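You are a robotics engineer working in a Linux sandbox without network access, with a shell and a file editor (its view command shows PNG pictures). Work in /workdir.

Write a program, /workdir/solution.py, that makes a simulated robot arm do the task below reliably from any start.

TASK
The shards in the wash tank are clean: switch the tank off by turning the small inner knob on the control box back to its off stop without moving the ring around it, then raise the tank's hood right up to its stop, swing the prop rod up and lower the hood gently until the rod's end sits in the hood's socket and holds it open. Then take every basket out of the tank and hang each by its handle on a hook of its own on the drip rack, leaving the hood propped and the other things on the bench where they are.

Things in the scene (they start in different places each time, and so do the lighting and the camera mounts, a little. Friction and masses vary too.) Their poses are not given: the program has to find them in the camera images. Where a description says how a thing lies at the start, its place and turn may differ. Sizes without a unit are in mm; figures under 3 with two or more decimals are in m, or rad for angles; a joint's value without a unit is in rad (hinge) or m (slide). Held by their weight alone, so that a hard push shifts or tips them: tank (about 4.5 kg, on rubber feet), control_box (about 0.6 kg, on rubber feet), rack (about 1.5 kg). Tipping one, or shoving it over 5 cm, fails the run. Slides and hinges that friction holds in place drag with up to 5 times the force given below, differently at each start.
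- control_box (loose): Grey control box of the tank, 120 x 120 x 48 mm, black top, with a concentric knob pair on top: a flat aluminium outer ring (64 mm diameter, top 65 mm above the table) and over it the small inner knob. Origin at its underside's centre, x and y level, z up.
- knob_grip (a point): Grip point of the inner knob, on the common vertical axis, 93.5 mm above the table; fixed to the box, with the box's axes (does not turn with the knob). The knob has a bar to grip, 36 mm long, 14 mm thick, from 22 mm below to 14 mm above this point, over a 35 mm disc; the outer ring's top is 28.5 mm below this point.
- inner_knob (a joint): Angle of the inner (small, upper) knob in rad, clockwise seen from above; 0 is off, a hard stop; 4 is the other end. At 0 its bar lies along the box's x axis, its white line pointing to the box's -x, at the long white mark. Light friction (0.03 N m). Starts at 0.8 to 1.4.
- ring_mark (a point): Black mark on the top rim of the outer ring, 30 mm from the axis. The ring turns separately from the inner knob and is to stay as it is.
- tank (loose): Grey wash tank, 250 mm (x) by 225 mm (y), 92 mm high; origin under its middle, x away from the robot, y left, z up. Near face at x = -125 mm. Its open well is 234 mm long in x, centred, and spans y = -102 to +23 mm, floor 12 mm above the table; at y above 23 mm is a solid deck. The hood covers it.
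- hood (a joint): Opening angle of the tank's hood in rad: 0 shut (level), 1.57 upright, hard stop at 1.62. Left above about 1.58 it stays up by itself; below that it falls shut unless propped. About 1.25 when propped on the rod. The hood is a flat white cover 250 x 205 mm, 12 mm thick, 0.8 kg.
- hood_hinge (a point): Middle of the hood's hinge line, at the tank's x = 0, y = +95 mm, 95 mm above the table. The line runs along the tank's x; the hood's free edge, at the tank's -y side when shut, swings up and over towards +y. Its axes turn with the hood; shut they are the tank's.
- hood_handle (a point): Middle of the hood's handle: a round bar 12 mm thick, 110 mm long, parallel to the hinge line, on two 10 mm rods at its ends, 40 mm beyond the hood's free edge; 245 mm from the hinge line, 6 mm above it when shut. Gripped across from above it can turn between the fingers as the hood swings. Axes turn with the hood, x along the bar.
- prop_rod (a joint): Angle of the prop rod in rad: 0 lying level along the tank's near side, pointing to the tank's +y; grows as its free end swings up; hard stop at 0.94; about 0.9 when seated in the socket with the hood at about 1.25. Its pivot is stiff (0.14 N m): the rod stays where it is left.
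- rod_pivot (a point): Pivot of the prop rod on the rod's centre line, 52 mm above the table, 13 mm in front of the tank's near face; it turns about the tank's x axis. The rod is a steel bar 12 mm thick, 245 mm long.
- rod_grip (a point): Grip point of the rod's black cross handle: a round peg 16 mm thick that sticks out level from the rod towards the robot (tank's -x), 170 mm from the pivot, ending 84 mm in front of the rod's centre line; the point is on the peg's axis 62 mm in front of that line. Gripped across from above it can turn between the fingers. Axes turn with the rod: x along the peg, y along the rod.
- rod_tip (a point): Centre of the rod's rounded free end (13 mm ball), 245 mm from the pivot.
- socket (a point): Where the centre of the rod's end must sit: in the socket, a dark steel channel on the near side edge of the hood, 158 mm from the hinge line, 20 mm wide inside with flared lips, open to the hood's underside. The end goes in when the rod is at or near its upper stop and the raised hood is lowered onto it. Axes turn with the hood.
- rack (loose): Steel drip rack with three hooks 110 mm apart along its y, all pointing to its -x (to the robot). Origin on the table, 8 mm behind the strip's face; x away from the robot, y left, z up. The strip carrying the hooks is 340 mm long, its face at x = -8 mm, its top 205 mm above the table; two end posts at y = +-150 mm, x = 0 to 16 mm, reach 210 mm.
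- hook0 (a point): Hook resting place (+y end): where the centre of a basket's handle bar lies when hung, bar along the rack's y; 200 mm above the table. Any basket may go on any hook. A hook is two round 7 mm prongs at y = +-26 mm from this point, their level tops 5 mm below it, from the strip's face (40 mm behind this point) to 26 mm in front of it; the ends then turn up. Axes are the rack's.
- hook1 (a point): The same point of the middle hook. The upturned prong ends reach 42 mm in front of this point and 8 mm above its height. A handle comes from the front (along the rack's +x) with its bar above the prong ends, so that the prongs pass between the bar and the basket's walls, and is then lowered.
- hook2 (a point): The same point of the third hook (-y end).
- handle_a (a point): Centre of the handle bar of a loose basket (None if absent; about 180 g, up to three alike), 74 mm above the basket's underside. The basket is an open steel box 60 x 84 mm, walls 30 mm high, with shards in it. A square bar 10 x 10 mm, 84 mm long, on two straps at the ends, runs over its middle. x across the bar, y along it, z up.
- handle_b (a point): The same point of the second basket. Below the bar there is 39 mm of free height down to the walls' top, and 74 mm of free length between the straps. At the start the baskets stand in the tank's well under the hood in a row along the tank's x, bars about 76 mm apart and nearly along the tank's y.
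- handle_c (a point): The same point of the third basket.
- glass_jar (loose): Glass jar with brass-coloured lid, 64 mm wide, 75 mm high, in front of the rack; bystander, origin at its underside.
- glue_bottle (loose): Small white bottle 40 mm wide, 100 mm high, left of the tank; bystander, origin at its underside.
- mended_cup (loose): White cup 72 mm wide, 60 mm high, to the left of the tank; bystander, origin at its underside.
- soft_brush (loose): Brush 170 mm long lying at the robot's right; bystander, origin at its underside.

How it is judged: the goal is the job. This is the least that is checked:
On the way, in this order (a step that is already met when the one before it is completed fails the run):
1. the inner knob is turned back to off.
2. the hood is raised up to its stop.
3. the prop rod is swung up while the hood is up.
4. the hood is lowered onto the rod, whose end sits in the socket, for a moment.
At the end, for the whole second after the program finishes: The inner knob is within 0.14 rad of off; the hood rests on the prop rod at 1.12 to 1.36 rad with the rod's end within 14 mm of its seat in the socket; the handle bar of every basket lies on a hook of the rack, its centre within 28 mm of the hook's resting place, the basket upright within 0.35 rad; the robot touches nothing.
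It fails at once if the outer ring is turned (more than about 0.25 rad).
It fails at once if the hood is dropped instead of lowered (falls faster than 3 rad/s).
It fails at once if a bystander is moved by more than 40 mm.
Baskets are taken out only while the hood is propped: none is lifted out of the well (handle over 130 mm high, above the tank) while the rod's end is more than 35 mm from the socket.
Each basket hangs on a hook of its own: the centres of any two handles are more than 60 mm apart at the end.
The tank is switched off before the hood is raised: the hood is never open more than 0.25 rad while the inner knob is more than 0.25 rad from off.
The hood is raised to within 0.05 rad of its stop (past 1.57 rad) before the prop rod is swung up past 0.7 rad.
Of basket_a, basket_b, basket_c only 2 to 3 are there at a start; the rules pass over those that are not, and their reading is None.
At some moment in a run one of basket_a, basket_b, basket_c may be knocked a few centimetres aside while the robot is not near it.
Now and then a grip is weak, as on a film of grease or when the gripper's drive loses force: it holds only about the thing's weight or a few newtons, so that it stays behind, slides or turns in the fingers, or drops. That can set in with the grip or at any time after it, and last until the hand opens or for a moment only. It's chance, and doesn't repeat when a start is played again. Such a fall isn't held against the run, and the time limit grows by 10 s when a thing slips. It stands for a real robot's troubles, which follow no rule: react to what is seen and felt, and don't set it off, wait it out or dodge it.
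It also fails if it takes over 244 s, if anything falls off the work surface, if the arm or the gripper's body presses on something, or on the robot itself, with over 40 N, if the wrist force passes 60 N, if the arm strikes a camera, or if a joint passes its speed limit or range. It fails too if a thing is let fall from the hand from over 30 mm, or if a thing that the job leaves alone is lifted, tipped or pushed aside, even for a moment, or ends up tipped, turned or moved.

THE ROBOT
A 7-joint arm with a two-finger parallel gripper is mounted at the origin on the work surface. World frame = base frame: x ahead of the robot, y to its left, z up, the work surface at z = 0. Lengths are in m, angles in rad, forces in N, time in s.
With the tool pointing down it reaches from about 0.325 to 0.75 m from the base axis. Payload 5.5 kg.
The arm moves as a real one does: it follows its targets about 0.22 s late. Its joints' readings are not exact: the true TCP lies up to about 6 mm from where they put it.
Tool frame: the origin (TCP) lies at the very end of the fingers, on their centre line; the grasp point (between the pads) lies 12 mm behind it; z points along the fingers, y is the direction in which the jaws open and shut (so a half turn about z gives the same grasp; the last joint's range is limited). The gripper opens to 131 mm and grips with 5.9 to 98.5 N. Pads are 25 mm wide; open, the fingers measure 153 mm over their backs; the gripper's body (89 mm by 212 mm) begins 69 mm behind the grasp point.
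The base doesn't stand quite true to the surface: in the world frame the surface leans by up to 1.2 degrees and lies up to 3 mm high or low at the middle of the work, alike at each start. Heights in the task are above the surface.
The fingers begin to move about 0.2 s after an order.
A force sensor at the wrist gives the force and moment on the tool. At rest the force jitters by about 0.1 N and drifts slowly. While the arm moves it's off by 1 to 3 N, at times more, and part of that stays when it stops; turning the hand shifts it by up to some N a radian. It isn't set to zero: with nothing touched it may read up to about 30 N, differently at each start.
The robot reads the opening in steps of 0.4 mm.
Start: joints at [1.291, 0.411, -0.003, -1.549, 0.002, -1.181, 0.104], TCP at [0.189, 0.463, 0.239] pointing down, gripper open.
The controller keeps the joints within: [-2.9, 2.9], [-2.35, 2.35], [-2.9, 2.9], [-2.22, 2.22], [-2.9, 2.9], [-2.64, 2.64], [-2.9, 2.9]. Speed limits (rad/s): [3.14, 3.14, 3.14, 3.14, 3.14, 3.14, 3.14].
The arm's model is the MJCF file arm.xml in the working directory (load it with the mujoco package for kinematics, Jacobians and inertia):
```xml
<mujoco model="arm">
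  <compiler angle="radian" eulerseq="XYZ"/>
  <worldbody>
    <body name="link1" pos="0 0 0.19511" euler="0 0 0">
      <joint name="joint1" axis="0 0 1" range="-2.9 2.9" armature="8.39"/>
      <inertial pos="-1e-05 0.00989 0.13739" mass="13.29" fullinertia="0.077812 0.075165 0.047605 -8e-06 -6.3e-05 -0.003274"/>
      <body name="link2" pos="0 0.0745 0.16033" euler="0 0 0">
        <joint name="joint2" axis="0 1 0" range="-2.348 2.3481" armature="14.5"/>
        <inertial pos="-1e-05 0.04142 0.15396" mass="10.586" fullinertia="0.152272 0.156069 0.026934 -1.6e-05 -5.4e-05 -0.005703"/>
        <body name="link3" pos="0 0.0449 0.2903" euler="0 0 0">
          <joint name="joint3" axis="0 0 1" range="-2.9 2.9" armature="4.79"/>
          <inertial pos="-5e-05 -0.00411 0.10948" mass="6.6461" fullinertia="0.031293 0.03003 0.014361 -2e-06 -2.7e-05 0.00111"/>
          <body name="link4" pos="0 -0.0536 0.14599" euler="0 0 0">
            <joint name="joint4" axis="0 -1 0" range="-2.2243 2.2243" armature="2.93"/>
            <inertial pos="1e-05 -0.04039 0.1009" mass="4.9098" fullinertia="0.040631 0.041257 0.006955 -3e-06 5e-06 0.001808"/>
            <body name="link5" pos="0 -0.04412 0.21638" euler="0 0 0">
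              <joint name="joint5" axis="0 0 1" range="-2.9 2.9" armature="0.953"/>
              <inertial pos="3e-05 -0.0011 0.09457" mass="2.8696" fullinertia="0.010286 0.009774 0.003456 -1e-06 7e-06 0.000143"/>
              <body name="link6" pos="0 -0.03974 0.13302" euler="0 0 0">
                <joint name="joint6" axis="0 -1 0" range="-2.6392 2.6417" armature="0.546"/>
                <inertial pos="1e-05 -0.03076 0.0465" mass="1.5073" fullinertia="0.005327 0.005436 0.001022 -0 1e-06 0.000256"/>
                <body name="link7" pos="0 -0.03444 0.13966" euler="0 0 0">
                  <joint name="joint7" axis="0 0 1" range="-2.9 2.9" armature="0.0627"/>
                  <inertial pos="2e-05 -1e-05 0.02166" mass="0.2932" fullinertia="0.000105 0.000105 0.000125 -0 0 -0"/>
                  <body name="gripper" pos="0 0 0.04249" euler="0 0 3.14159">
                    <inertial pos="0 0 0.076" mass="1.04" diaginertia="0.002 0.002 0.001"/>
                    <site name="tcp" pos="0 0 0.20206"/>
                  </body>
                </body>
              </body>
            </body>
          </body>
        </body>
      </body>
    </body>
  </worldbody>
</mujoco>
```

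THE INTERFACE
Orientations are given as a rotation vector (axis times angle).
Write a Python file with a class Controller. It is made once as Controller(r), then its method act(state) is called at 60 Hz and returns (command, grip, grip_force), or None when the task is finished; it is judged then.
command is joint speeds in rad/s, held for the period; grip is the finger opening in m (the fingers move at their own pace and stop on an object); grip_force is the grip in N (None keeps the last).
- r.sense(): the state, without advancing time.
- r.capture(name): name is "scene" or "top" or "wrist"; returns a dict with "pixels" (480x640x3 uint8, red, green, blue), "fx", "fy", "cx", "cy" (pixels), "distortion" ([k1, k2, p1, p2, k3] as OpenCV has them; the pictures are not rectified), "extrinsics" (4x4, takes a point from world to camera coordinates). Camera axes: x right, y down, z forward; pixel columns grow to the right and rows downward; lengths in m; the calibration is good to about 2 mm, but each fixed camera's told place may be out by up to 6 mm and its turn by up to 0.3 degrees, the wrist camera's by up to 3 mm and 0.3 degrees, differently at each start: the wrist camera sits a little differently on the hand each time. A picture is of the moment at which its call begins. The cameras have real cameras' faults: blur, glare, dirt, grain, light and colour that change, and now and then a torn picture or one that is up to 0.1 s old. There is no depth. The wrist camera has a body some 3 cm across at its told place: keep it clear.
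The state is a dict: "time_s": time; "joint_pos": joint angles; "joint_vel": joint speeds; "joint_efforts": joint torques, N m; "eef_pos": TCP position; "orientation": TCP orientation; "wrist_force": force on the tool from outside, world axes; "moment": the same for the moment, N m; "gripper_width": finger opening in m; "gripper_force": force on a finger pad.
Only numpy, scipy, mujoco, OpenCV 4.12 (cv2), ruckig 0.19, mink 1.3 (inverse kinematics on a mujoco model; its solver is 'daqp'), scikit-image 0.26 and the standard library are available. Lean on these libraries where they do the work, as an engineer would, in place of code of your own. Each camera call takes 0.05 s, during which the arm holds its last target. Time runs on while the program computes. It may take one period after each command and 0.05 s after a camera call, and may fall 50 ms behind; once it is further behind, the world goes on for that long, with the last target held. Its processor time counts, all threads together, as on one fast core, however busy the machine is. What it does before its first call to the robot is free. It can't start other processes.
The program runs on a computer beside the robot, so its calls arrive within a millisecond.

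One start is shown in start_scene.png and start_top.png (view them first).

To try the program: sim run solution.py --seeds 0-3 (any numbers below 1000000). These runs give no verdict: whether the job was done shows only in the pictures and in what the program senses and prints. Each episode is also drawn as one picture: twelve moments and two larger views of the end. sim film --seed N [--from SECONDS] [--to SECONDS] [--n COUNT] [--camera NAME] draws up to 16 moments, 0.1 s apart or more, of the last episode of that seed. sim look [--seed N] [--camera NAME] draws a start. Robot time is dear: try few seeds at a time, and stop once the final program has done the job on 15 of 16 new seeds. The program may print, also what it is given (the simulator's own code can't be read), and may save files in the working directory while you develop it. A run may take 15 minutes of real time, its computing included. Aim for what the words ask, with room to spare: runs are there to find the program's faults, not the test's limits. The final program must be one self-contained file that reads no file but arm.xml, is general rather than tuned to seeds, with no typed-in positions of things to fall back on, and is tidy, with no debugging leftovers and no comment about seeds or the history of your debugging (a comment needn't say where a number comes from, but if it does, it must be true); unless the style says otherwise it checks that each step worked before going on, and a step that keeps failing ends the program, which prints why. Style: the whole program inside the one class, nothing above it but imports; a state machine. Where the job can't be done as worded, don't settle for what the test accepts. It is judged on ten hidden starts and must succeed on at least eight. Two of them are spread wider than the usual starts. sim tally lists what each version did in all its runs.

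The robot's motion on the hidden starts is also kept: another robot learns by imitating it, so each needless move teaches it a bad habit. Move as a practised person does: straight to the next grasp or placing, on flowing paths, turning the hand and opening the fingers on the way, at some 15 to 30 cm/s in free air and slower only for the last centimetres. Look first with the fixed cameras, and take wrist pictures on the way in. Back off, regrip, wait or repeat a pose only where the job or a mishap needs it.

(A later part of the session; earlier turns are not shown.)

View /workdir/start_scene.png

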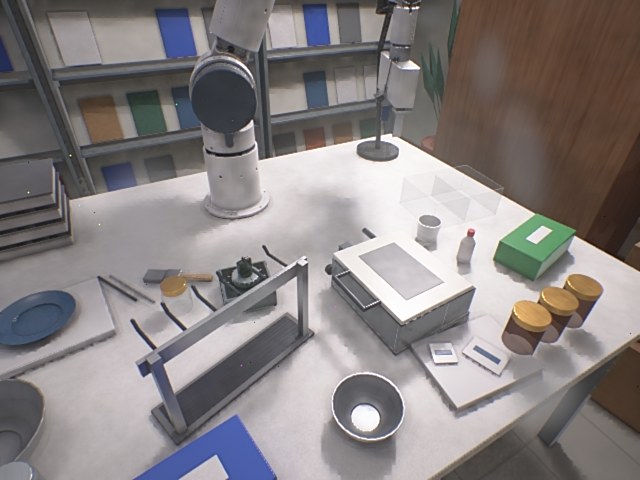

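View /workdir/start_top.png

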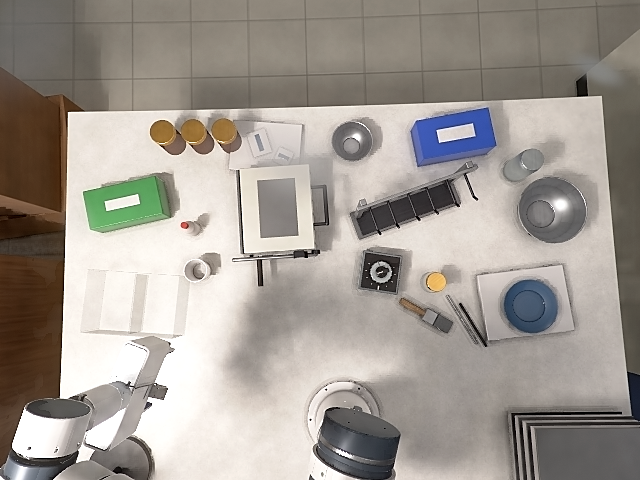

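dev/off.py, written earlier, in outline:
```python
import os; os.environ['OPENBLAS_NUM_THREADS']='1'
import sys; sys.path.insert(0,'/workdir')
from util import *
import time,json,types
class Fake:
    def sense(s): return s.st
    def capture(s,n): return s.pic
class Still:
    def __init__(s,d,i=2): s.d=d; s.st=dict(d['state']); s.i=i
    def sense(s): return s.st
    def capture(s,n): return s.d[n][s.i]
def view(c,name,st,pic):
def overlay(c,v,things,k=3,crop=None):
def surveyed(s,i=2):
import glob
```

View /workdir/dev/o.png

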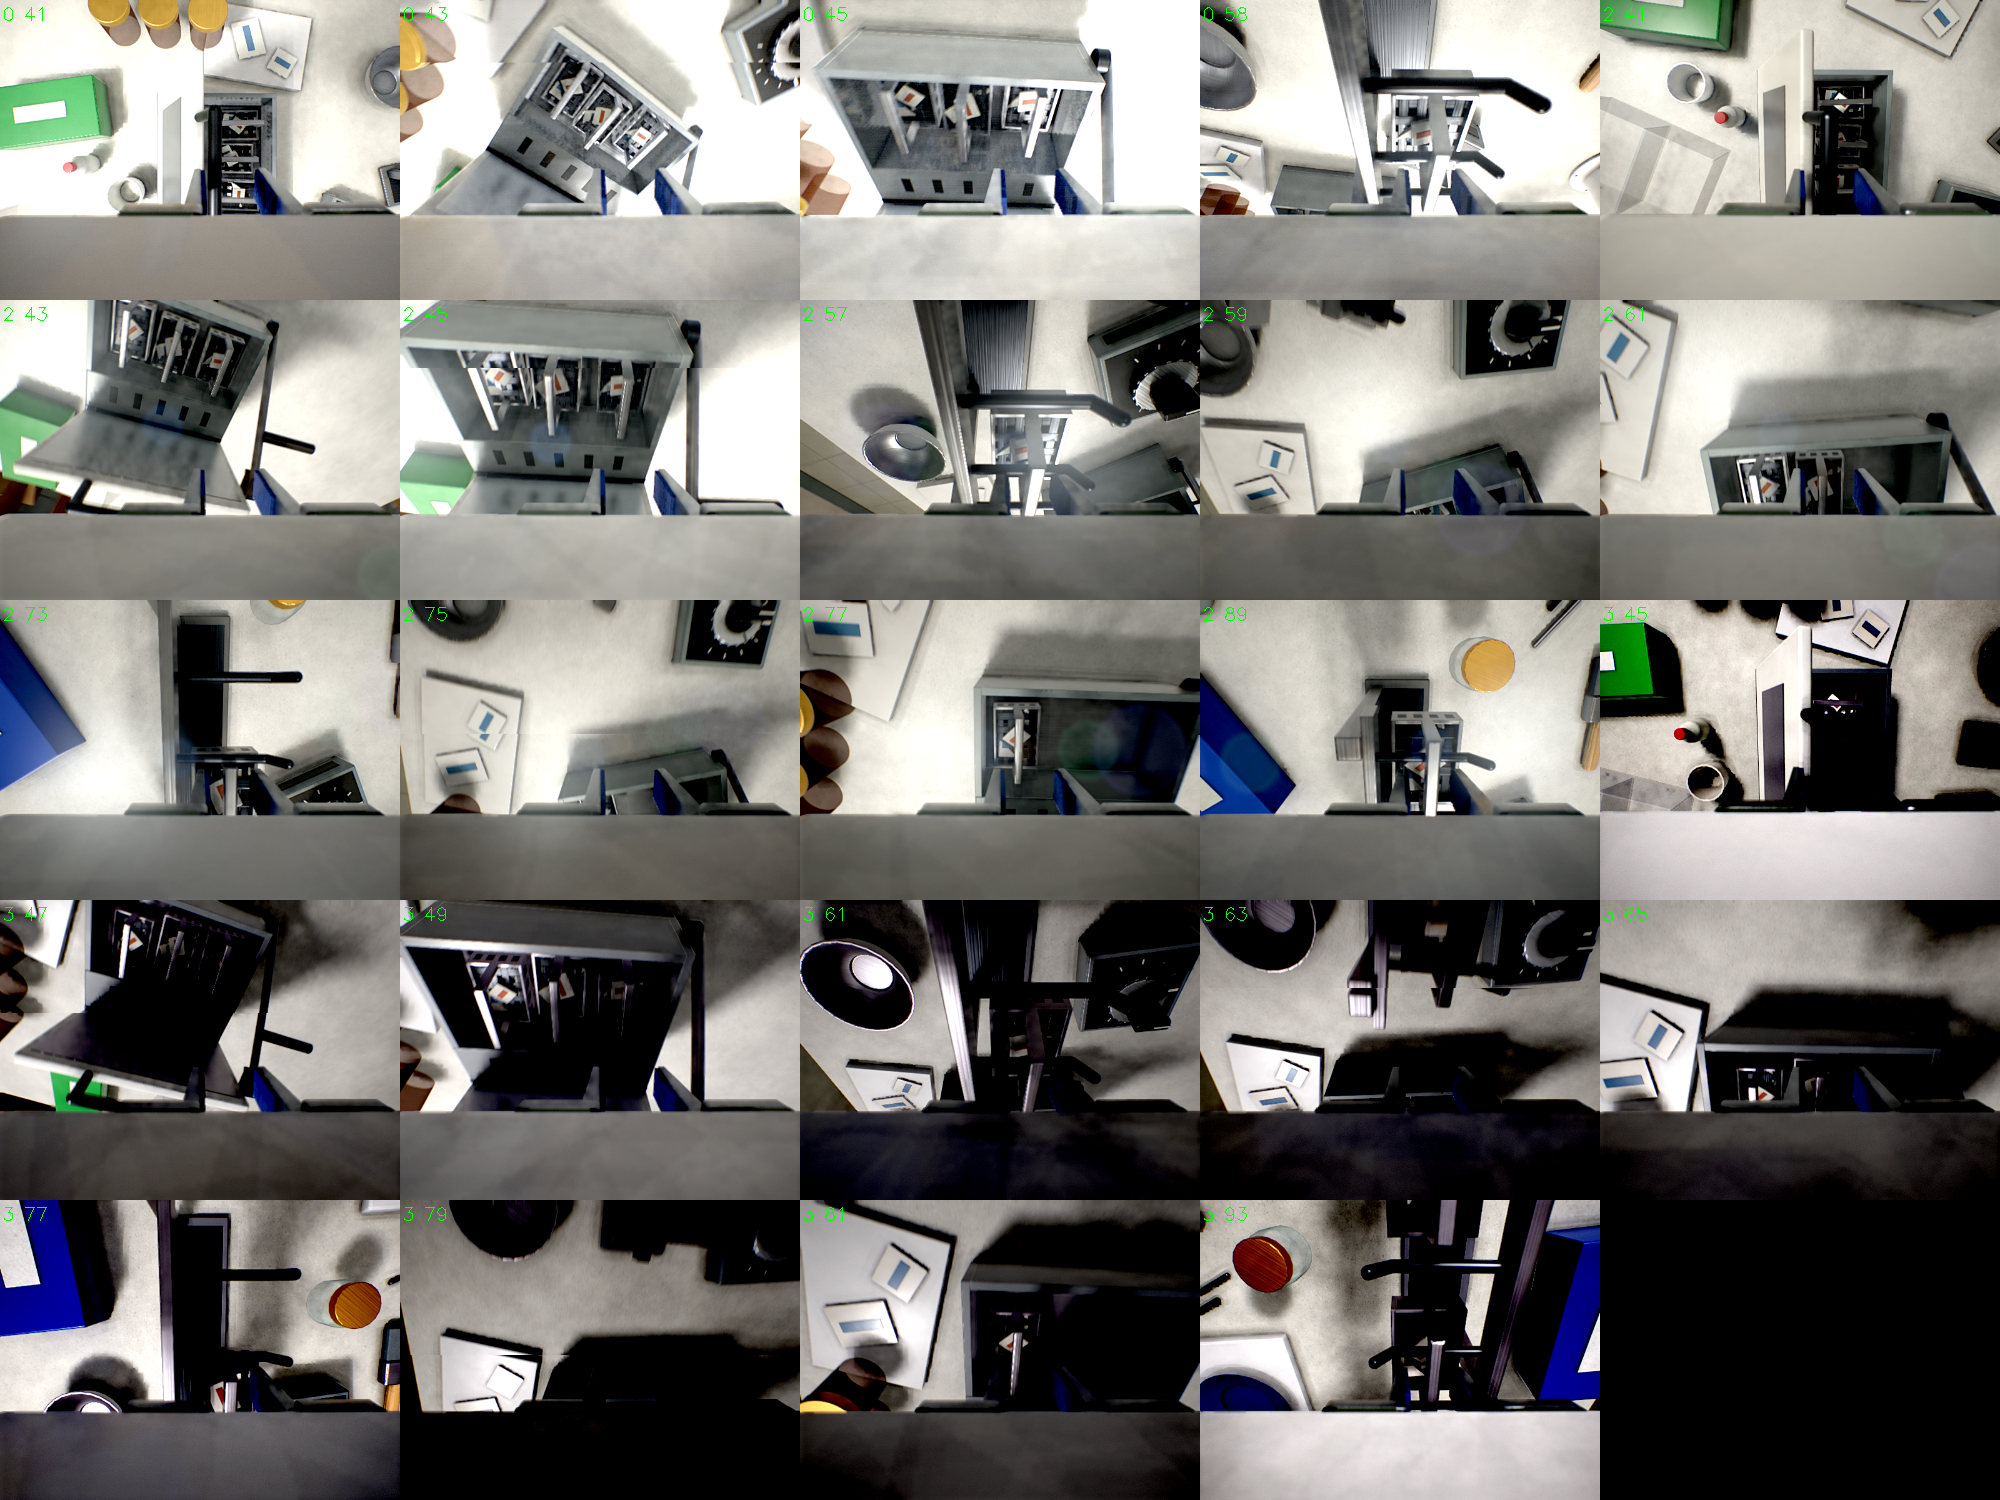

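```bash
cd /workdir/dev && cat > t11.py <<'E'
from off import *
# truth list: (seed, pic index of top, [(x,y,yaw)...]) built from estimates + known offsets
out=[]
for s in [0,1,2,3]:
    A,P=readrun(s); c=Controller(Fake())
    for i,p in enumerate(P):
        if p[6]=='pick' and p[1]=='top':
            nxt=[q for q in P[i:] if q[6]=='hang' ]
            g=[q for q in P[i+1:] if q[6]=='pick' and (not nxt or q[2]['time_s']<nxt[0][2]['time_s'])]
            c.pose_model(g[-1][4],g[-1][2]); L=[]
            for b in c.BASKETS:
                T=np.linalg.inv(c.placement('tank'))@c.placement(b)
                if abs(T[2,3]-.086)<.01: L.append((round(T[0,3],4),round(T[1,3],4),round(np.arctan2(T[1,0],T[0,0]),3)))
            print(s,i,P[i+1][1],[tuple(map(float,l)) for l in L])
E
python t11.py
```

```text
0 39 scene [(-0.0724, -0.0406, -0.055), (0.0031, -0.0373, 0.02), (0.0708, -0.0537, 0.007)]
0 56 scene []
1 39 scene [(-0.0041, -0.0385, 0.01), (0.0774, -0.0432, 0.107)]
1 54 scene [(0.0788, -0.0428, 0.061)]
1 68 scene []
2 39 scene [(-0.0767, -0.0352, 0.058), (0.0052, -0.0338, -0.048), (0.0745, -0.0383, 0.044)]
2 55 scene [(0.004, -0.0565, -0.003), (0.0745, -0.0376, 0.052)]
2 71 scene [(0.0742, -0.0378, 0.039)]
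2 87 scene []
3 43 scene [(-0.0765, -0.0364, 0.064), (-0.0014, -0.0322, -0.047), (0.0707, -0.0233, 0.007)]
3 59 scene [(-0.0019, -0.0639, 0.04), (0.0704, -0.0177, 0.045)]
3 75 scene [(0.0701, -0.016, 0.049)]
3 91 scene []
```

```bash
cd /workdir/dev && cat > truth.py <<'E'
TRUTH={(0,39):[(-0.0724,-0.0476,-0.02),(0.0031,-0.0373,0.02),(0.0708,-0.047,0.007)],(0,56):[(0.0031,-0.0373,0.02),(0.0708,-0.047,0.007)],
(1,39):[(-0.0041,-0.0405,0.01),(0.0788,-0.0428,0.061)],(1,54):[(0.0788,-0.0428,0.061)],(1,68):[],
(2,39):[(-0.0767,-0.0352,0.058),(0.0052,-0.0338,-0.048),(0.0745,-0.0378,0.044)],(2,55):[(0.0052,-0.0338,-0.048),(0.0745,-0.0378,0.044)],(2,71):[(0.0745,-0.0378,0.044)],(2,87):[],
(3,43):[(-0.0765,-0.0364,0.064),(-0.0014,-0.033,-0.047),(0.0703,-0.018,0.03)],(3,59):[(-0.0014,-0.033,-0.047),(0.0703,-0.018,0.03)],(3,75):[(0.0703,-0.018,0.03)],(3,91):[]}
E
mkdir -p keep; for s in 0 1 2 3; do cp -r runs/$s runs/old$s; done
cat > t12.py <<'E'
from off import *
from truth import TRUTH
ims=[]
for (s,i),L in TRUTH.items():
    if len(L)==0 or i>45 and s!=3: continue
    A,P=readrun('old%d'%s); c=Controller(Fake())
    for b in L:
        for q in P[i:i+2]:
            c.x=P[i][4].copy(); v=view(c,q[1],q[2],q[3]); c.look(v,['tank','hood']); c.assume('basket0',c.standing('tank',b[0],b[1],.086,b[2]),0); c.pose_model(c.x,v.state); T=c.placement('basket0')
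            X,Y=np.meshgrid(np.arange(-.05,.05,.0005),np.arange(.06,-.06,-.0005))
            im=cv2.remap(v.rgb,c.project(v,np.stack([X,Y,0*X-float(sys.argv[1])],-1)@T[:3,:3].T+T[:3,3]).astype(np.float32),None,cv2.INTER_CUBIC)
            im=np.clip(255*(im/np.percentile(im,99))**.7,0,255).astype(np.uint8); cv2.drawMarker(im,(100,120),(0,255,0),0,12); cv2.rectangle(im,(40,36),(160,204),(0,255,0)); cv2.putText(im,'%d %s'%(s,q[1]),(2,20),0,.6,(0,255,0)); ims.append(im)
save('dev/o.png',tile(ims,8))
E
python t12.py 0.052
```

View /workdir/dev/o.png

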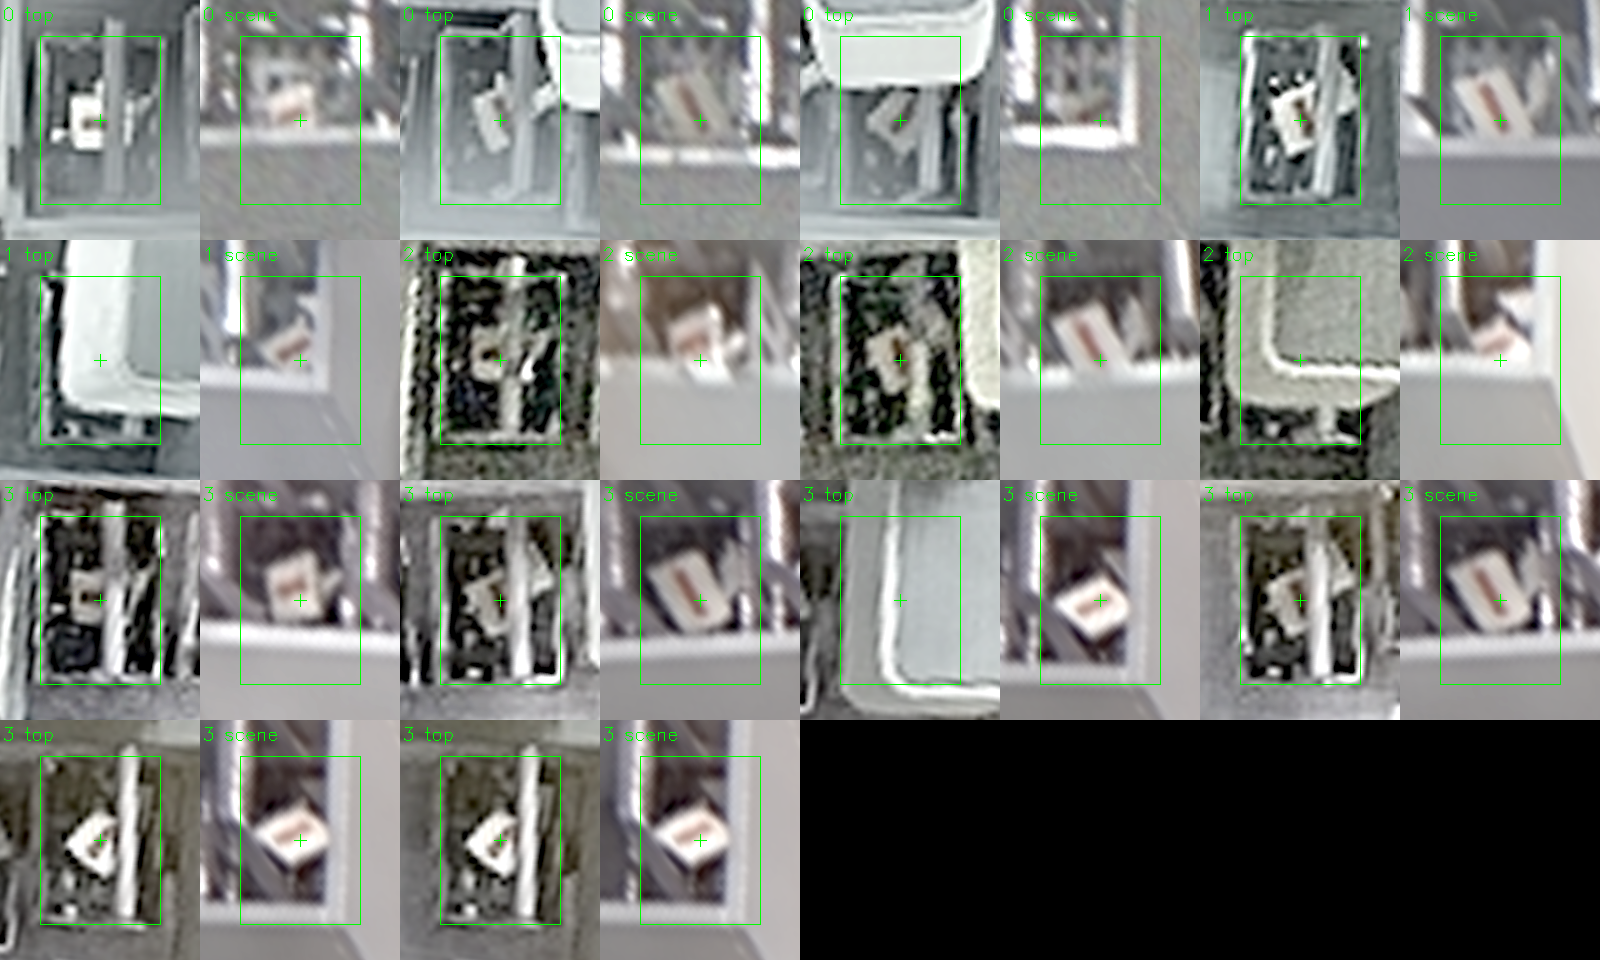

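```bash
cd /workdir/dev && cat > t13.py <<'E'
from off import *
from truth import TRUTH
from scipy.ndimage import gaussian_filter as G
ims=[]
for (s,i),L in TRUTH.items():
    A,P=readrun('old%d'%s); c=Controller(Fake())
    for q in P[i:i+2]:
        c.x=P[i][4].copy(); v=view(c,q[1],q[2],q[3]); c.look(v,['tank','hood']); c.pose_model(c.x,v.state); T=c.placement('tank')
        xs=np.arange(-.125,.125,.002); ys=np.arange(-.11,.03,.002)
        X,Y=np.meshgrid(xs,ys,indexing='ij')
        im=cv2.remap(v.rgb,c.project(v,np.stack([X,Y,0*X+.039],-1)@T[:3,:3].T+T[:3,3]).astype(np.float32),None,cv2.INTER_LINEAR).astype(np.float32)
        g=im.mean(2); red=(im[...,0]-(im[...,1]+im[...,2])/2)/(G(g,4)+30)
        r=G(red,2)-G(red,7)
        b=np.sqrt(g/G(g,12)); b=G(b,(3.5,3.5))-G(b,(3.5,9))
        row=[np.clip(im*255/np.percentile(im,99),0,255)]+[np.clip(m[...,None]*k*np.ones(3),0,255) for m,k in((r,2500),(b,1500))]
        row=[cv2.resize(np.ascontiguousarray(m.transpose(1,0,2)[::-1]).astype(np.uint8),None,fx=2,fy=2) for m in row]
        for m in row:
            for t in L: cv2.circle(m,(int((t[0]+.125)*1000),int((.03-t[1])*1000)),10,(0,255,0))
        ims.append(np.vstack(row))
save('dev/o.png',tile(ims,8))
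E
python t13.py
```

View /workdir/dev/o.png

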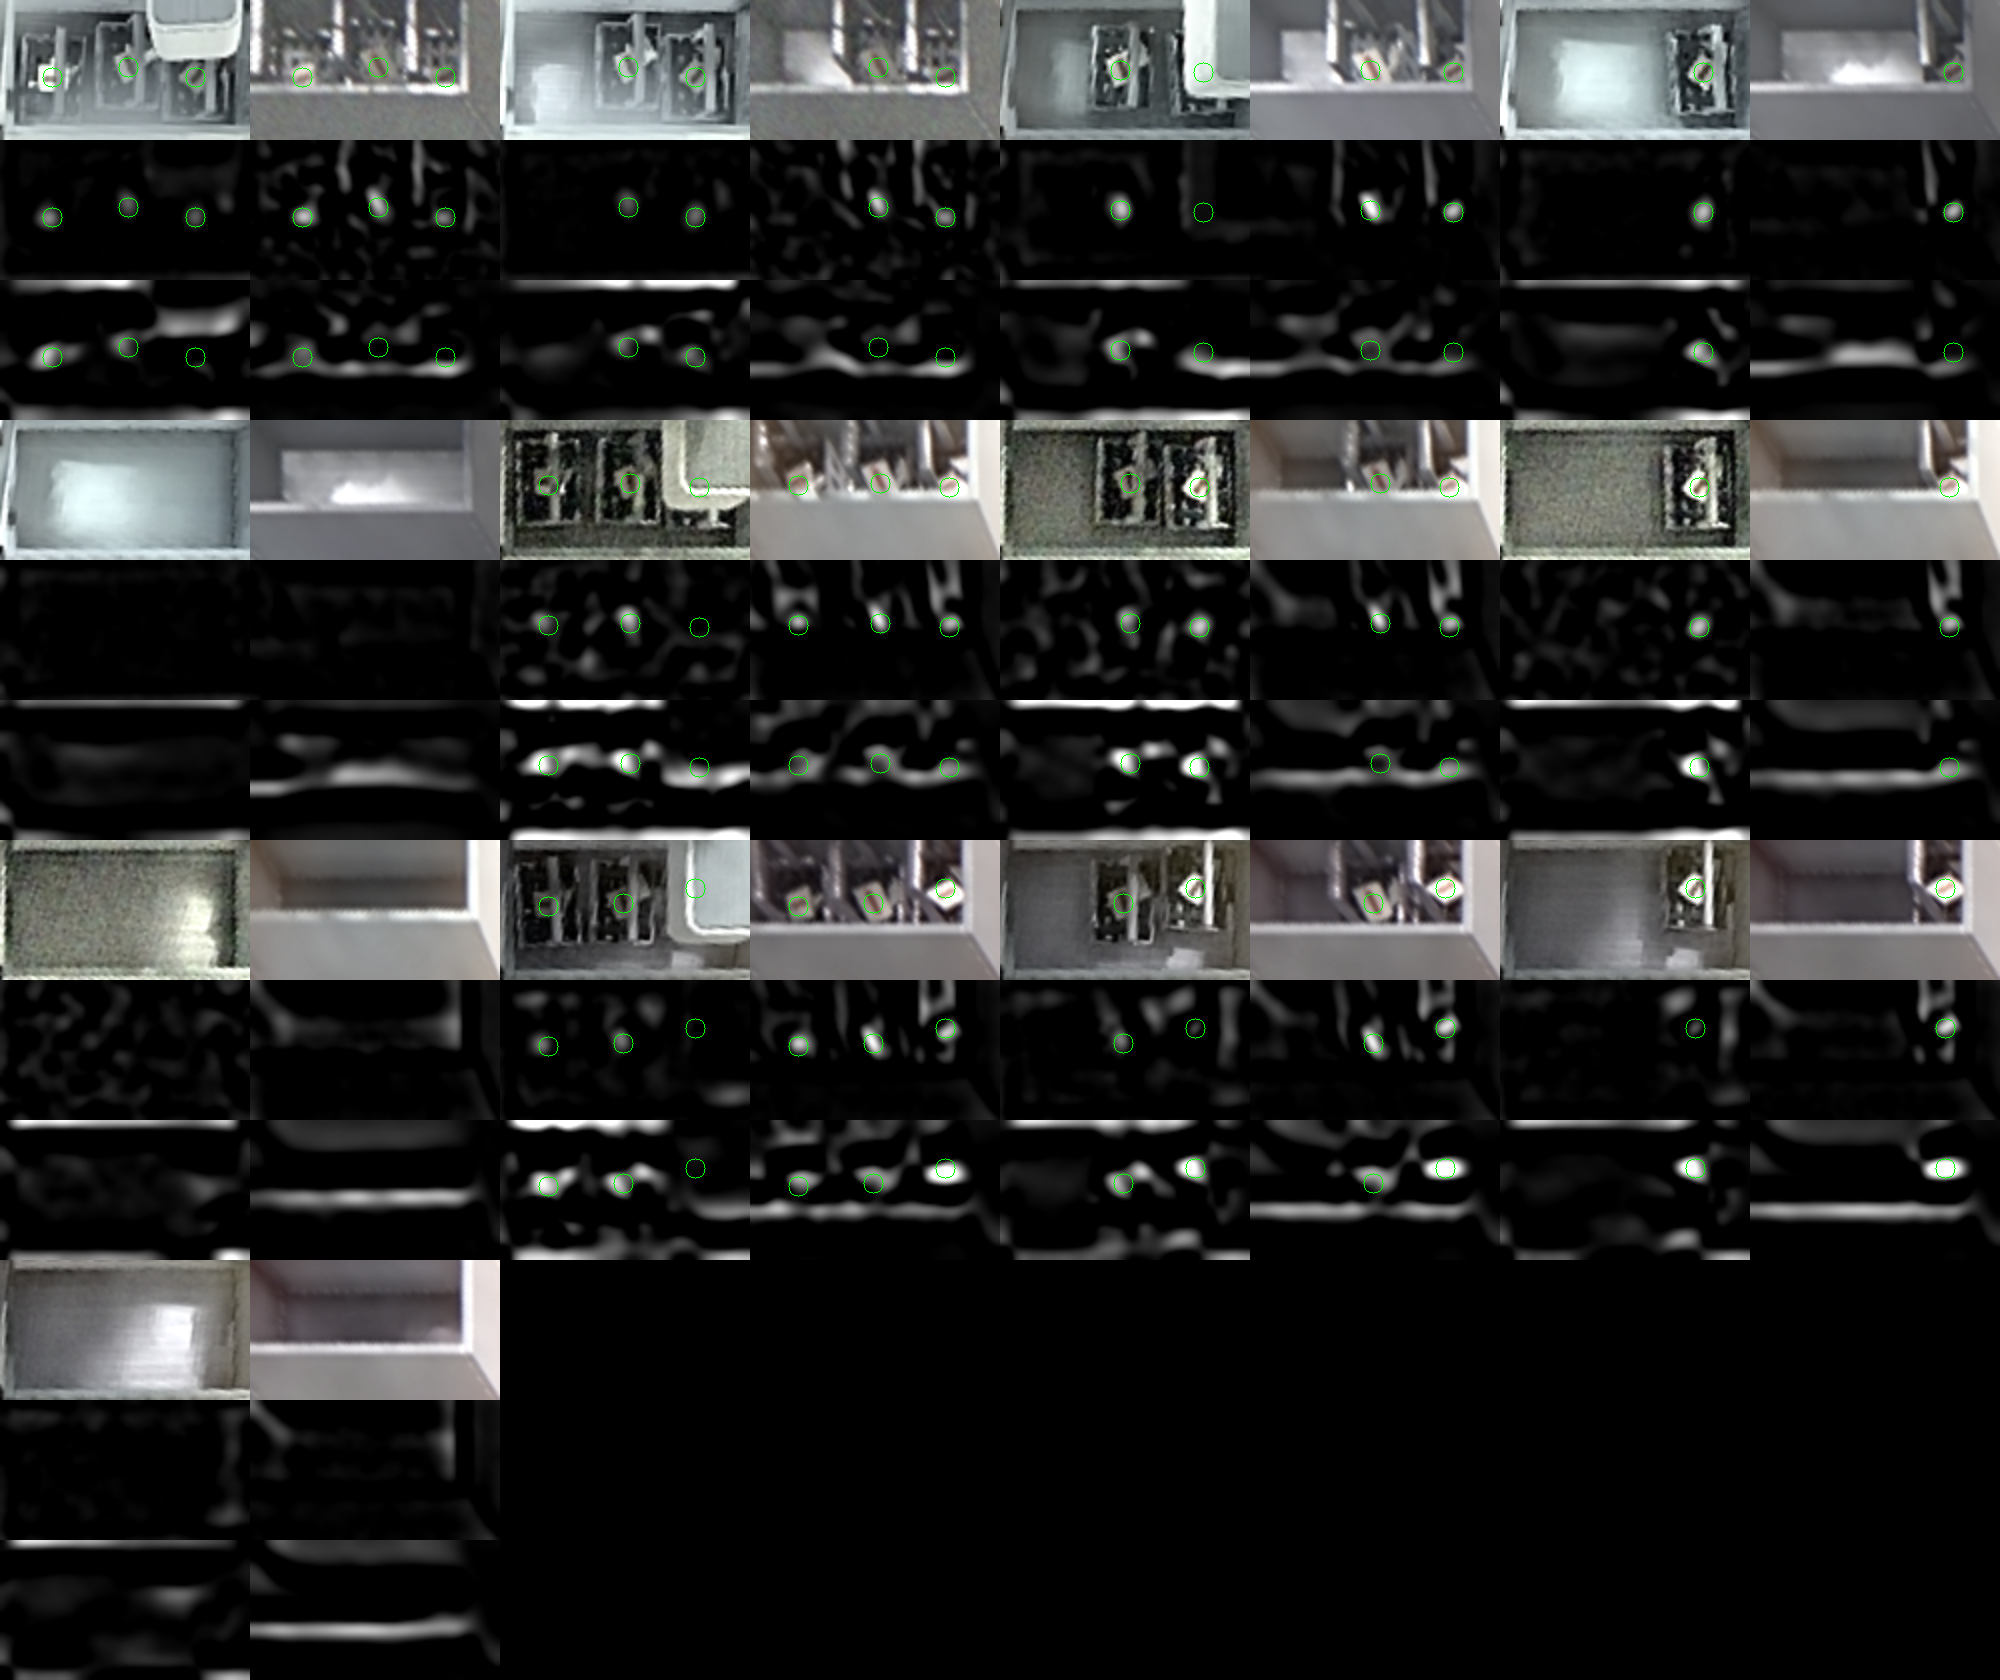

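```bash
cd /workdir/dev && cat > t14.py <<'E'
from off import *
from scipy.spatial.transform import Rotation as Rot
for s in [1,2,3]:
    A,_=readrun('old%d'%s,False)
    for step in('raise hood','prop hood','raise rod'):
        B=[a[1] for a in A if a[4]==step and a[1]['gripper_force']>5]
        F=np.array([b['wrist_force'] for b in B]);M=np.array([b['moment'] for b in B]);Z=np.array([Rot.from_rotvec(b['orientation']).as_matrix()[:,2] for b in B])
        X=np.cross(Z,F-F[0]); X-=X.mean(0); Y=M-M.mean(0)
        k=(X*Y).sum()/(X*X).sum(); print(s,step,k,np.std(Y-k*X),np.std(Y))
    B=[a[1] for a in A if a[4]=='switch off' and a[1]['gripper_force']>5]
    for b in B[::5]:
        R=Rot.from_rotvec(b['orientation']).as_matrix(); f=b['wrist_force']-B[0]['wrist_force']; m=b['moment']-B[0]['moment']
        print('%.2f yaw %.3f'%(b['time_s'],np.arctan2(R[1,0],R[0,0])),f,m,b['gripper_width'],R[:,2])
E
python t14.py
```

```text
1 raise hood 0.2169265315280228 0.15751153604780552 0.7981495686924478
1 prop hood 0.21653765188141047 0.13516762603484214 0.6985528550341066
1 raise rod 0.22247743683145915 0.09593825874287965 0.6454219534731358
5.03 yaw -1.082 [0. 0. 0.] [0. 0. 0.] 0.013788 [-0.0035 -0.0113 -0.9999]
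5.11 yaw -1.083 [ 1.5519  1.8331 -1.1334] [ 0.2633  0.0755 -0.0076] 0.013788 [-0.0034 -0.0112 -0.9999]
5.19 yaw -1.079 [2.4008 2.2903 1.4342] [ 0.3491 -0.2638 -0.0956] 0.013788 [-0.0032 -0.0112 -0.9999]
5.28 yaw -1.062 [2.6942 1.9518 1.7993] [ 0.3047 -0.2322 -0.1125] 0.013788 [-0.0033 -0.0113 -0.9999]
5.36 yaw -1.027 [2.0792 1.972  3.1406] [ 0.4485 -0.2003 -0.1256] 0.013788 [-0.0035 -0.0112 -0.9999]
5.44 yaw -0.969 [1.8402 2.9528 4.1125] [ 0.5542 -0.0414 -0.1304] 0.013788 [-0.0039 -0.0113 -0.9999]
5.53 yaw -0.893 [1.1127 2.2475 6.2482] [ 0.4474  0.2065 -0.1435] 0.013788 [-0.0044 -0.0116 -0.9999]
5.61 yaw -0.805 [-0.8253  1.7989  6.2105] [ 0.1673  0.4764 -0.1513] 0.013788 [-0.005  -0.0119 -0.9999]
5.69 yaw -0.713 [-2.0118 -0.7968  6.3349] [-0.1809  0.7233 -0.1701] 0.013788 [-0.0056 -0.0123 -0.9999]
5.78 yaw -0.617 [-2.7656 -1.6458  7.0166] [-0.5998  0.9417 -0.1851] 0.013788 [-0.0061 -0.0128 -0.9999]
5.86 yaw -0.520 [-2.541  -4.1144  7.3757] [-0.8674  1.0352 -0.188 ] 0.013788 [-0.0064 -0.0132 -0.9999]
5.94 yaw -0.424 [-2.1775 -3.6405  5.8707] [-0.8503  0.8113 -0.1577] 0.013788 [-0.006  -0.0132 -0.9999]
6.03 yaw -0.335 [-0.994  -4.4954  5.7033] [-0.9307  0.6797 -0.1779] 0.013788 [-0.0058 -0.0133 -0.9999]
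6.11 yaw -0.257 [-0.6498 -3.2942  5.2286] [-0.92    0.5606 -0.1814] 0.013788 [-0.0056 -0.0133 -0.9999]
6.19 yaw -0.193 [-0.0575 -3.7066  4.814 ] [-0.9588  0.4769 -0.1792] 0.013788 [-0.0055 -0.0133 -0.9999]
6.28 yaw -0.141 [ 0.1886 -4.4654  5.1185] [-0.9719  0.4193 -0.166 ] 0.013788 [-0.0054 -0.0133 -0.9999]
6.36 yaw -0.100 [ 0.4542 -4.377   3.9025] [-0.9547  0.3709 -0.1785] 0.013788 [-0.0053 -0.0133 -0.9999]
6.44 yaw -0.067 [ 1.7996 -3.96    2.8126] [-0.8142  0.164  -0.1567] 0.013788 [-0.0052 -0.0134 -0.9999]
6.53 yaw -0.041 [ 2.2428 -4.8684  2.3551] [-0.8509  0.0794 -0.1634] 0.013788 [-0.0051 -0.0135 -0.9999]
6.61 yaw -0.020 [ 1.7895 -4.0977  2.0371] [-0.8104  0.1135 -0.1631] 0.013788 [-0.005  -0.0135 -0.9999]
6.69 yaw -0.002 [ 1.5916 -4.7574  3.1179] [-0.8495  0.0878 -0.1727] 0.013788 [-0.0051 -0.0135 -0.9999]
6.78 yaw 0.014 [ 1.7341 -4.2448  2.308 ] [-0.8312  0.079  -0.1554] 0.013788 [-0.0051 -0.0135 -0.9999]
6.86 yaw 0.030 [ 2.1941 -3.6714  2.2468] [-0.8493  0.0846 -0.1656] 0.013788 [-0.005  -0.0135 -0.9999]
6.94 yaw 0.043 [ 2.1033 -3.9902  2.3911] [-0.8258  0.0734 -0.1611] 0.013788 [-0.005  -0.0135 -0.9999]
7.03 yaw 0.053 [ 1.949  -2.9901  3.3862] [-0.5407  0.1017 -0.318 ] 0.013788 [-0.005  -0.0133 -0.9999]
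7.11 yaw 0.057 [ 2.3013 -2.086   3.7661] [-0.3499  0.1062 -0.3317] 0.013788 [-0.0051 -0.0132 -0.9999]
7.19 yaw 0.056 [ 2.5999 -0.1848  2.868 ] [ 0.1616 -0.1016 -0.3017] 0.013788 [-0.0049 -0.0131 -0.9999]
2 raise hood 0.21991690336365444 0.11661330994009236 0.7681265516875029
2 prop hood 0.21100888083793398 0.09837117868787301 0.6087941639756894
2 raise rod 0.22295733965253872 0.13709310141620787 0.39841623020056915
4.73 yaw -0.998 [0. 0. 0.] [0. 0. 0.] 0.014171 [-0.0036 -0.0098 -0.9999]
4.82 yaw -0.999 [0.1646 2.8029 3.4044] [ 0.2865 -0.0703 -0.0655] 0.014171 [-0.0034 -0.0096 -0.9999]
4.90 yaw -0.996 [-0.2142  2.7174  4.0148] [ 0.3073 -0.0521 -0.1072] 0.014171 [-0.0035 -0.0096 -0.9999]
4.98 yaw -0.979 [-0.2188  2.3493  4.622 ] [ 0.3076 -0.0695 -0.1058] 0.014171 [-0.0034 -0.0097 -0.9999]
5.07 yaw -0.944 [-0.617   3.7257  7.1564] [ 0.5932  0.0073 -0.1066] 0.014171 [-0.0033 -0.0095 -0.9999]
5.15 yaw -0.886 [-1.3785  4.1061  8.11  ] [ 0.8587  0.1022 -0.1194] 0.014171 [-0.0035 -0.0097 -0.9999]
5.23 yaw -0.809 [-0.6295  5.2726  8.5277] [ 0.9122  0.1777 -0.0987] 0.014171 [-0.0036 -0.0097 -0.9999]
5.32 yaw -0.721 [-0.7359  5.241   8.2643] [ 0.8693  0.2378 -0.1136] 0.014171 [-0.0037 -0.0099 -0.9999]
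5.40 yaw -0.628 [-1.9122  5.7806  9.8266] [ 0.7857  0.3159 -0.1107] 0.014171 [-0.004  -0.01   -0.9999]
5.48 yaw -0.533 [-2.1919  4.7795  9.7134] [ 0.6986  0.3686 -0.1113] 0.014171 [-0.0041 -0.0102 -0.9999]
5.57 yaw -0.436 [-2.5189  4.4038 10.4415] [ 0.5768  0.4162 -0.1181] 0.014171 [-0.0041 -0.0104 -0.9999]
5.65 yaw -0.342 [-1.9844  3.3242  9.5126] [ 0.4237  0.4471 -0.1196] 0.014171 [-0.0043 -0.0105 -0.9999]
5.73 yaw -0.257 [-0.9742  1.2999 10.2289] [ 0.2539  0.4643 -0.1105] 0.014171 [-0.0043 -0.0107 -0.9999]
5.82 yaw -0.185 [-1.3422  1.411   8.9773] [ 0.0831  0.4531 -0.1189] 0.014171 [-0.0043 -0.0108 -0.9999]
5.90 yaw -0.126 [-1.1248  0.0373  9.7092] [-0.0501  0.4496 -0.125 ] 0.014171 [-0.0044 -0.0109 -0.9999]
5.98 yaw -0.079 [-1.336   0.57    9.2799] [-0.1486  0.4344 -0.1174] 0.014171 [-0.0044 -0.0109 -0.9999]
6.07 yaw -0.041 [-1.9815  0.1789  9.6599] [-0.2381  0.4223 -0.1182] 0.014171 [-0.0044 -0.011  -0.9999]
6.15 yaw -0.012 [-1.3666  0.4348  8.8783] [-0.3132  0.4136 -0.1183] 0.014171 [-0.0043 -0.011  -0.9999]
6.23 yaw 0.012 [-1.1445 -0.6286  8.7738] [-0.3557  0.4011 -0.1061] 0.014171 [-0.0043 -0.0111 -0.9999]
6.32 yaw 0.032 [-1.114  -0.862   8.7772] [-0.3994  0.3849 -0.1146] 0.014171 [-0.0044 -0.0111 -0.9999]
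6.40 yaw 0.049 [-1.4678 -1.2432  8.3782] [-0.4448  0.3844 -0.1207] 0.014171 [-0.0044 -0.0111 -0.9999]
6.48 yaw 0.065 [-0.9079 -0.715   8.7748] [-0.4893  0.3696 -0.1316] 0.014171 [-0.0043 -0.0111 -0.9999]
6.57 yaw 0.080 [-0.7473 -1.073   8.2395] [-0.5125  0.3459 -0.1107] 0.014171 [-0.0043 -0.0112 -0.9999]
6.65 yaw 0.091 [-1.045  -0.805   7.5459] [-0.3453  0.3183 -0.2819] 0.014171 [-0.0042 -0.0111 -0.9999]
6.73 yaw 0.097 [-0.6358  0.4778  7.5311] [-0.0961  0.2579 -0.3644] 0.014171 [-0.0042 -0.0111 -0.9999]
6.82 yaw 0.097 [-0.1407  1.6103  7.2424] [ 0.0973  0.2353 -0.3546] 0.014171 [-0.0042 -0.0111 -0.9999]
3 raise hood 0.20859802607308858 0.13080221146870902 0.7234011005088642
3 prop hood 0.21466747788484247 0.11817626243661329 0.6161186602809307
3 raise rod 0.20400001968694384 0.10149549234639452 0.4491449662058288
4.96 yaw -1.155 [0. 0. 0.] [0. 0. 0.] 0.014171 [ 0.0792 -0.1931 -0.978 ]
5.04 yaw -1.155 [-2.0779  0.0606 -0.7229] [0.1535 0.2013 0.05  ] 0.014171 [ 0.0792 -0.1931 -0.978 ]
5.12 yaw -1.152 [-3.1961  1.7154  5.7572] [ 0.2773  0.4162 -0.014 ] 0.014171 [ 0.0801 -0.1928 -0.978 ]
5.21 yaw -1.135 [-5.8286  3.1467 15.4642] [ 0.2431  0.6802 -0.0759] 0.014171 [ 0.0823 -0.1921 -0.9779]
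5.29 yaw -1.099 [-3.1364  1.6537 16.9481] [-0.2163  0.143  -0.023 ] 0.013788 [ 0.087  -0.1894 -0.978 ]
5.38 yaw -1.039 [-2.8189  3.4176 17.3901] [0.2502 0.0844 0.0286] 0.013788 [ 0.0964 -0.1839 -0.9782]
5.46 yaw -0.958 [-4.2246  7.4736 15.6036] [1.2645 0.249  0.1061] 0.014171 [ 0.1091 -0.1765 -0.9782]
5.54 yaw -0.870 [-1.8757  7.132  11.8018] [ 1.3714 -0.0546  0.1898] 0.014171 [ 0.1232 -0.1653 -0.9785]
5.62 yaw -0.777 [-1.6656  7.7662 11.7625] [ 1.6251 -0.2472  0.2779] 0.014171 [ 0.137  -0.1522 -0.9788]
5.71 yaw -0.682 [-0.7106  7.5704  9.4562] [ 1.3565 -0.6141  0.3239] 0.014171 [ 0.1496 -0.138  -0.9791]
5.79 yaw -0.585 [1.2743 4.7936 4.5351] [ 1.1253 -0.8992  0.3329] 0.014171 [ 0.161  -0.123  -0.9793]
5.88 yaw -0.488 [3.3587 6.3788 7.0953] [ 1.097  -1.5764  0.3898] 0.014171 [ 0.1711 -0.1068 -0.9795]
5.96 yaw -0.390 [ 7.175   4.6974 10.7538] [ 0.9671 -2.3744  0.4337] 0.014171 [ 0.18   -0.0898 -0.9796]
6.04 yaw -0.296 [ 3.8289  5.4264 13.3725] [ 1.4129 -1.8468  0.4338] 0.014171 [ 0.1866 -0.0725 -0.9797]
6.12 yaw -0.209 [ 2.377   6.6302 16.1992] [ 1.7439 -1.4983  0.4558] 0.014171 [ 0.1918 -0.056  -0.9798]
6.21 yaw -0.134 [ 2.6729  5.8688 12.9587] [ 1.5543 -1.5232  0.4159] 0.014171 [ 0.1946 -0.0416 -0.98  ]
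6.29 yaw -0.072 [4.3106 4.3871 3.8809] [ 0.8712 -1.5193  0.2722] 0.013788 [ 0.1966 -0.0295 -0.98  ]
6.38 yaw -0.022 [ 3.3597  0.4018 -1.8489] [ 0.0607 -1.0908  0.1071] 0.013788 [ 0.1963 -0.0201 -0.9803]
6.46 yaw 0.018 [ 2.7352 -1.5765 -4.0443] [-0.21   -0.6954  0.0614] 0.013788 [ 0.1955 -0.0121 -0.9806]
6.54 yaw 0.049 [ 0.4826 -0.826  -5.85  ] [-0.1852 -0.2651  0.0552] 0.013788 [ 0.1942 -0.0054 -0.9809]
6.62 yaw 0.064 [ 0.8542  0.1793 -7.1927] [ 0.0745 -0.1551  0.2731] 0.013788 [ 0.1939 -0.0019 -0.981 ]
6.71 yaw 0.054 [ 0.0082  1.7404 -6.2453] [ 0.3089 -0.0918  0.4039] 0.013788 [ 0.1934 -0.0019 -0.9811]
8.78 yaw 0.050 [ 0.9375  0.1956 -2.539 ] [-0.0189 -0.5001  0.1701] 0.013788 [-0.0001 -0.0125 -0.9999]
8.86 yaw 0.050 [ 0.5693 -0.5305 -3.169 ] [-0.0192 -0.2973  0.1566] 0.013788 [-0.0001 -0.0126 -0.9999]
8.94 yaw 0.052 [ 0.7516 -1.0495 -1.566 ] [-0.22   -0.2969  0.086 ] 0.013788 [-0.0002 -0.0127 -0.9999]
9.03 yaw 0.065 [ 0.8826 -0.3239  0.8859] [-0.1041 -0.2394  0.0763] 0.013788 [-0.     -0.0127 -0.9999]
9.11 yaw 0.079 [0.6583 0.5649 1.8104] [ 0.0996 -0.2168  0.0629] 0.013788 [ 0.     -0.0126 -0.9999]
9.19 yaw 0.094 [0.2675 0.5448 2.706 ] [ 0.2341 -0.2089  0.0609] 0.013788 [ 0.     -0.0126 -0.9999]
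9.28 yaw 0.109 [-0.3554  0.6533  2.4502] [ 0.2851 -0.2037  0.0694] 0.013788 [-0.0001 -0.0125 -0.9999]
9.36 yaw 0.124 [-0.289  1.219  3.115] [ 0.3272 -0.1703  0.062 ] 0.013788 [-0.0001 -0.0125 -0.9999]
9.44 yaw 0.139 [-0.3725  1.5444  3.1706] [ 0.4258 -0.1569  0.0547] 0.013788 [-0.0001 -0.0124 -0.9999]
9.53 yaw 0.154 [-0.1542  1.4936  3.6578] [ 0.5047 -0.1208  0.0624] 0.013788 [-0.0001 -0.0124 -0.9999]
9.61 yaw 0.168 [-0.4631  2.1128  3.8346] [ 0.601  -0.1093  0.0782] 0.013788 [-0.0002 -0.0123 -0.9999]
9.69 yaw 0.179 [-0.2401  2.3796  3.9226] [ 0.6443 -0.0903  0.0531] 0.013788 [-0.0002 -0.0123 -0.9999]
```

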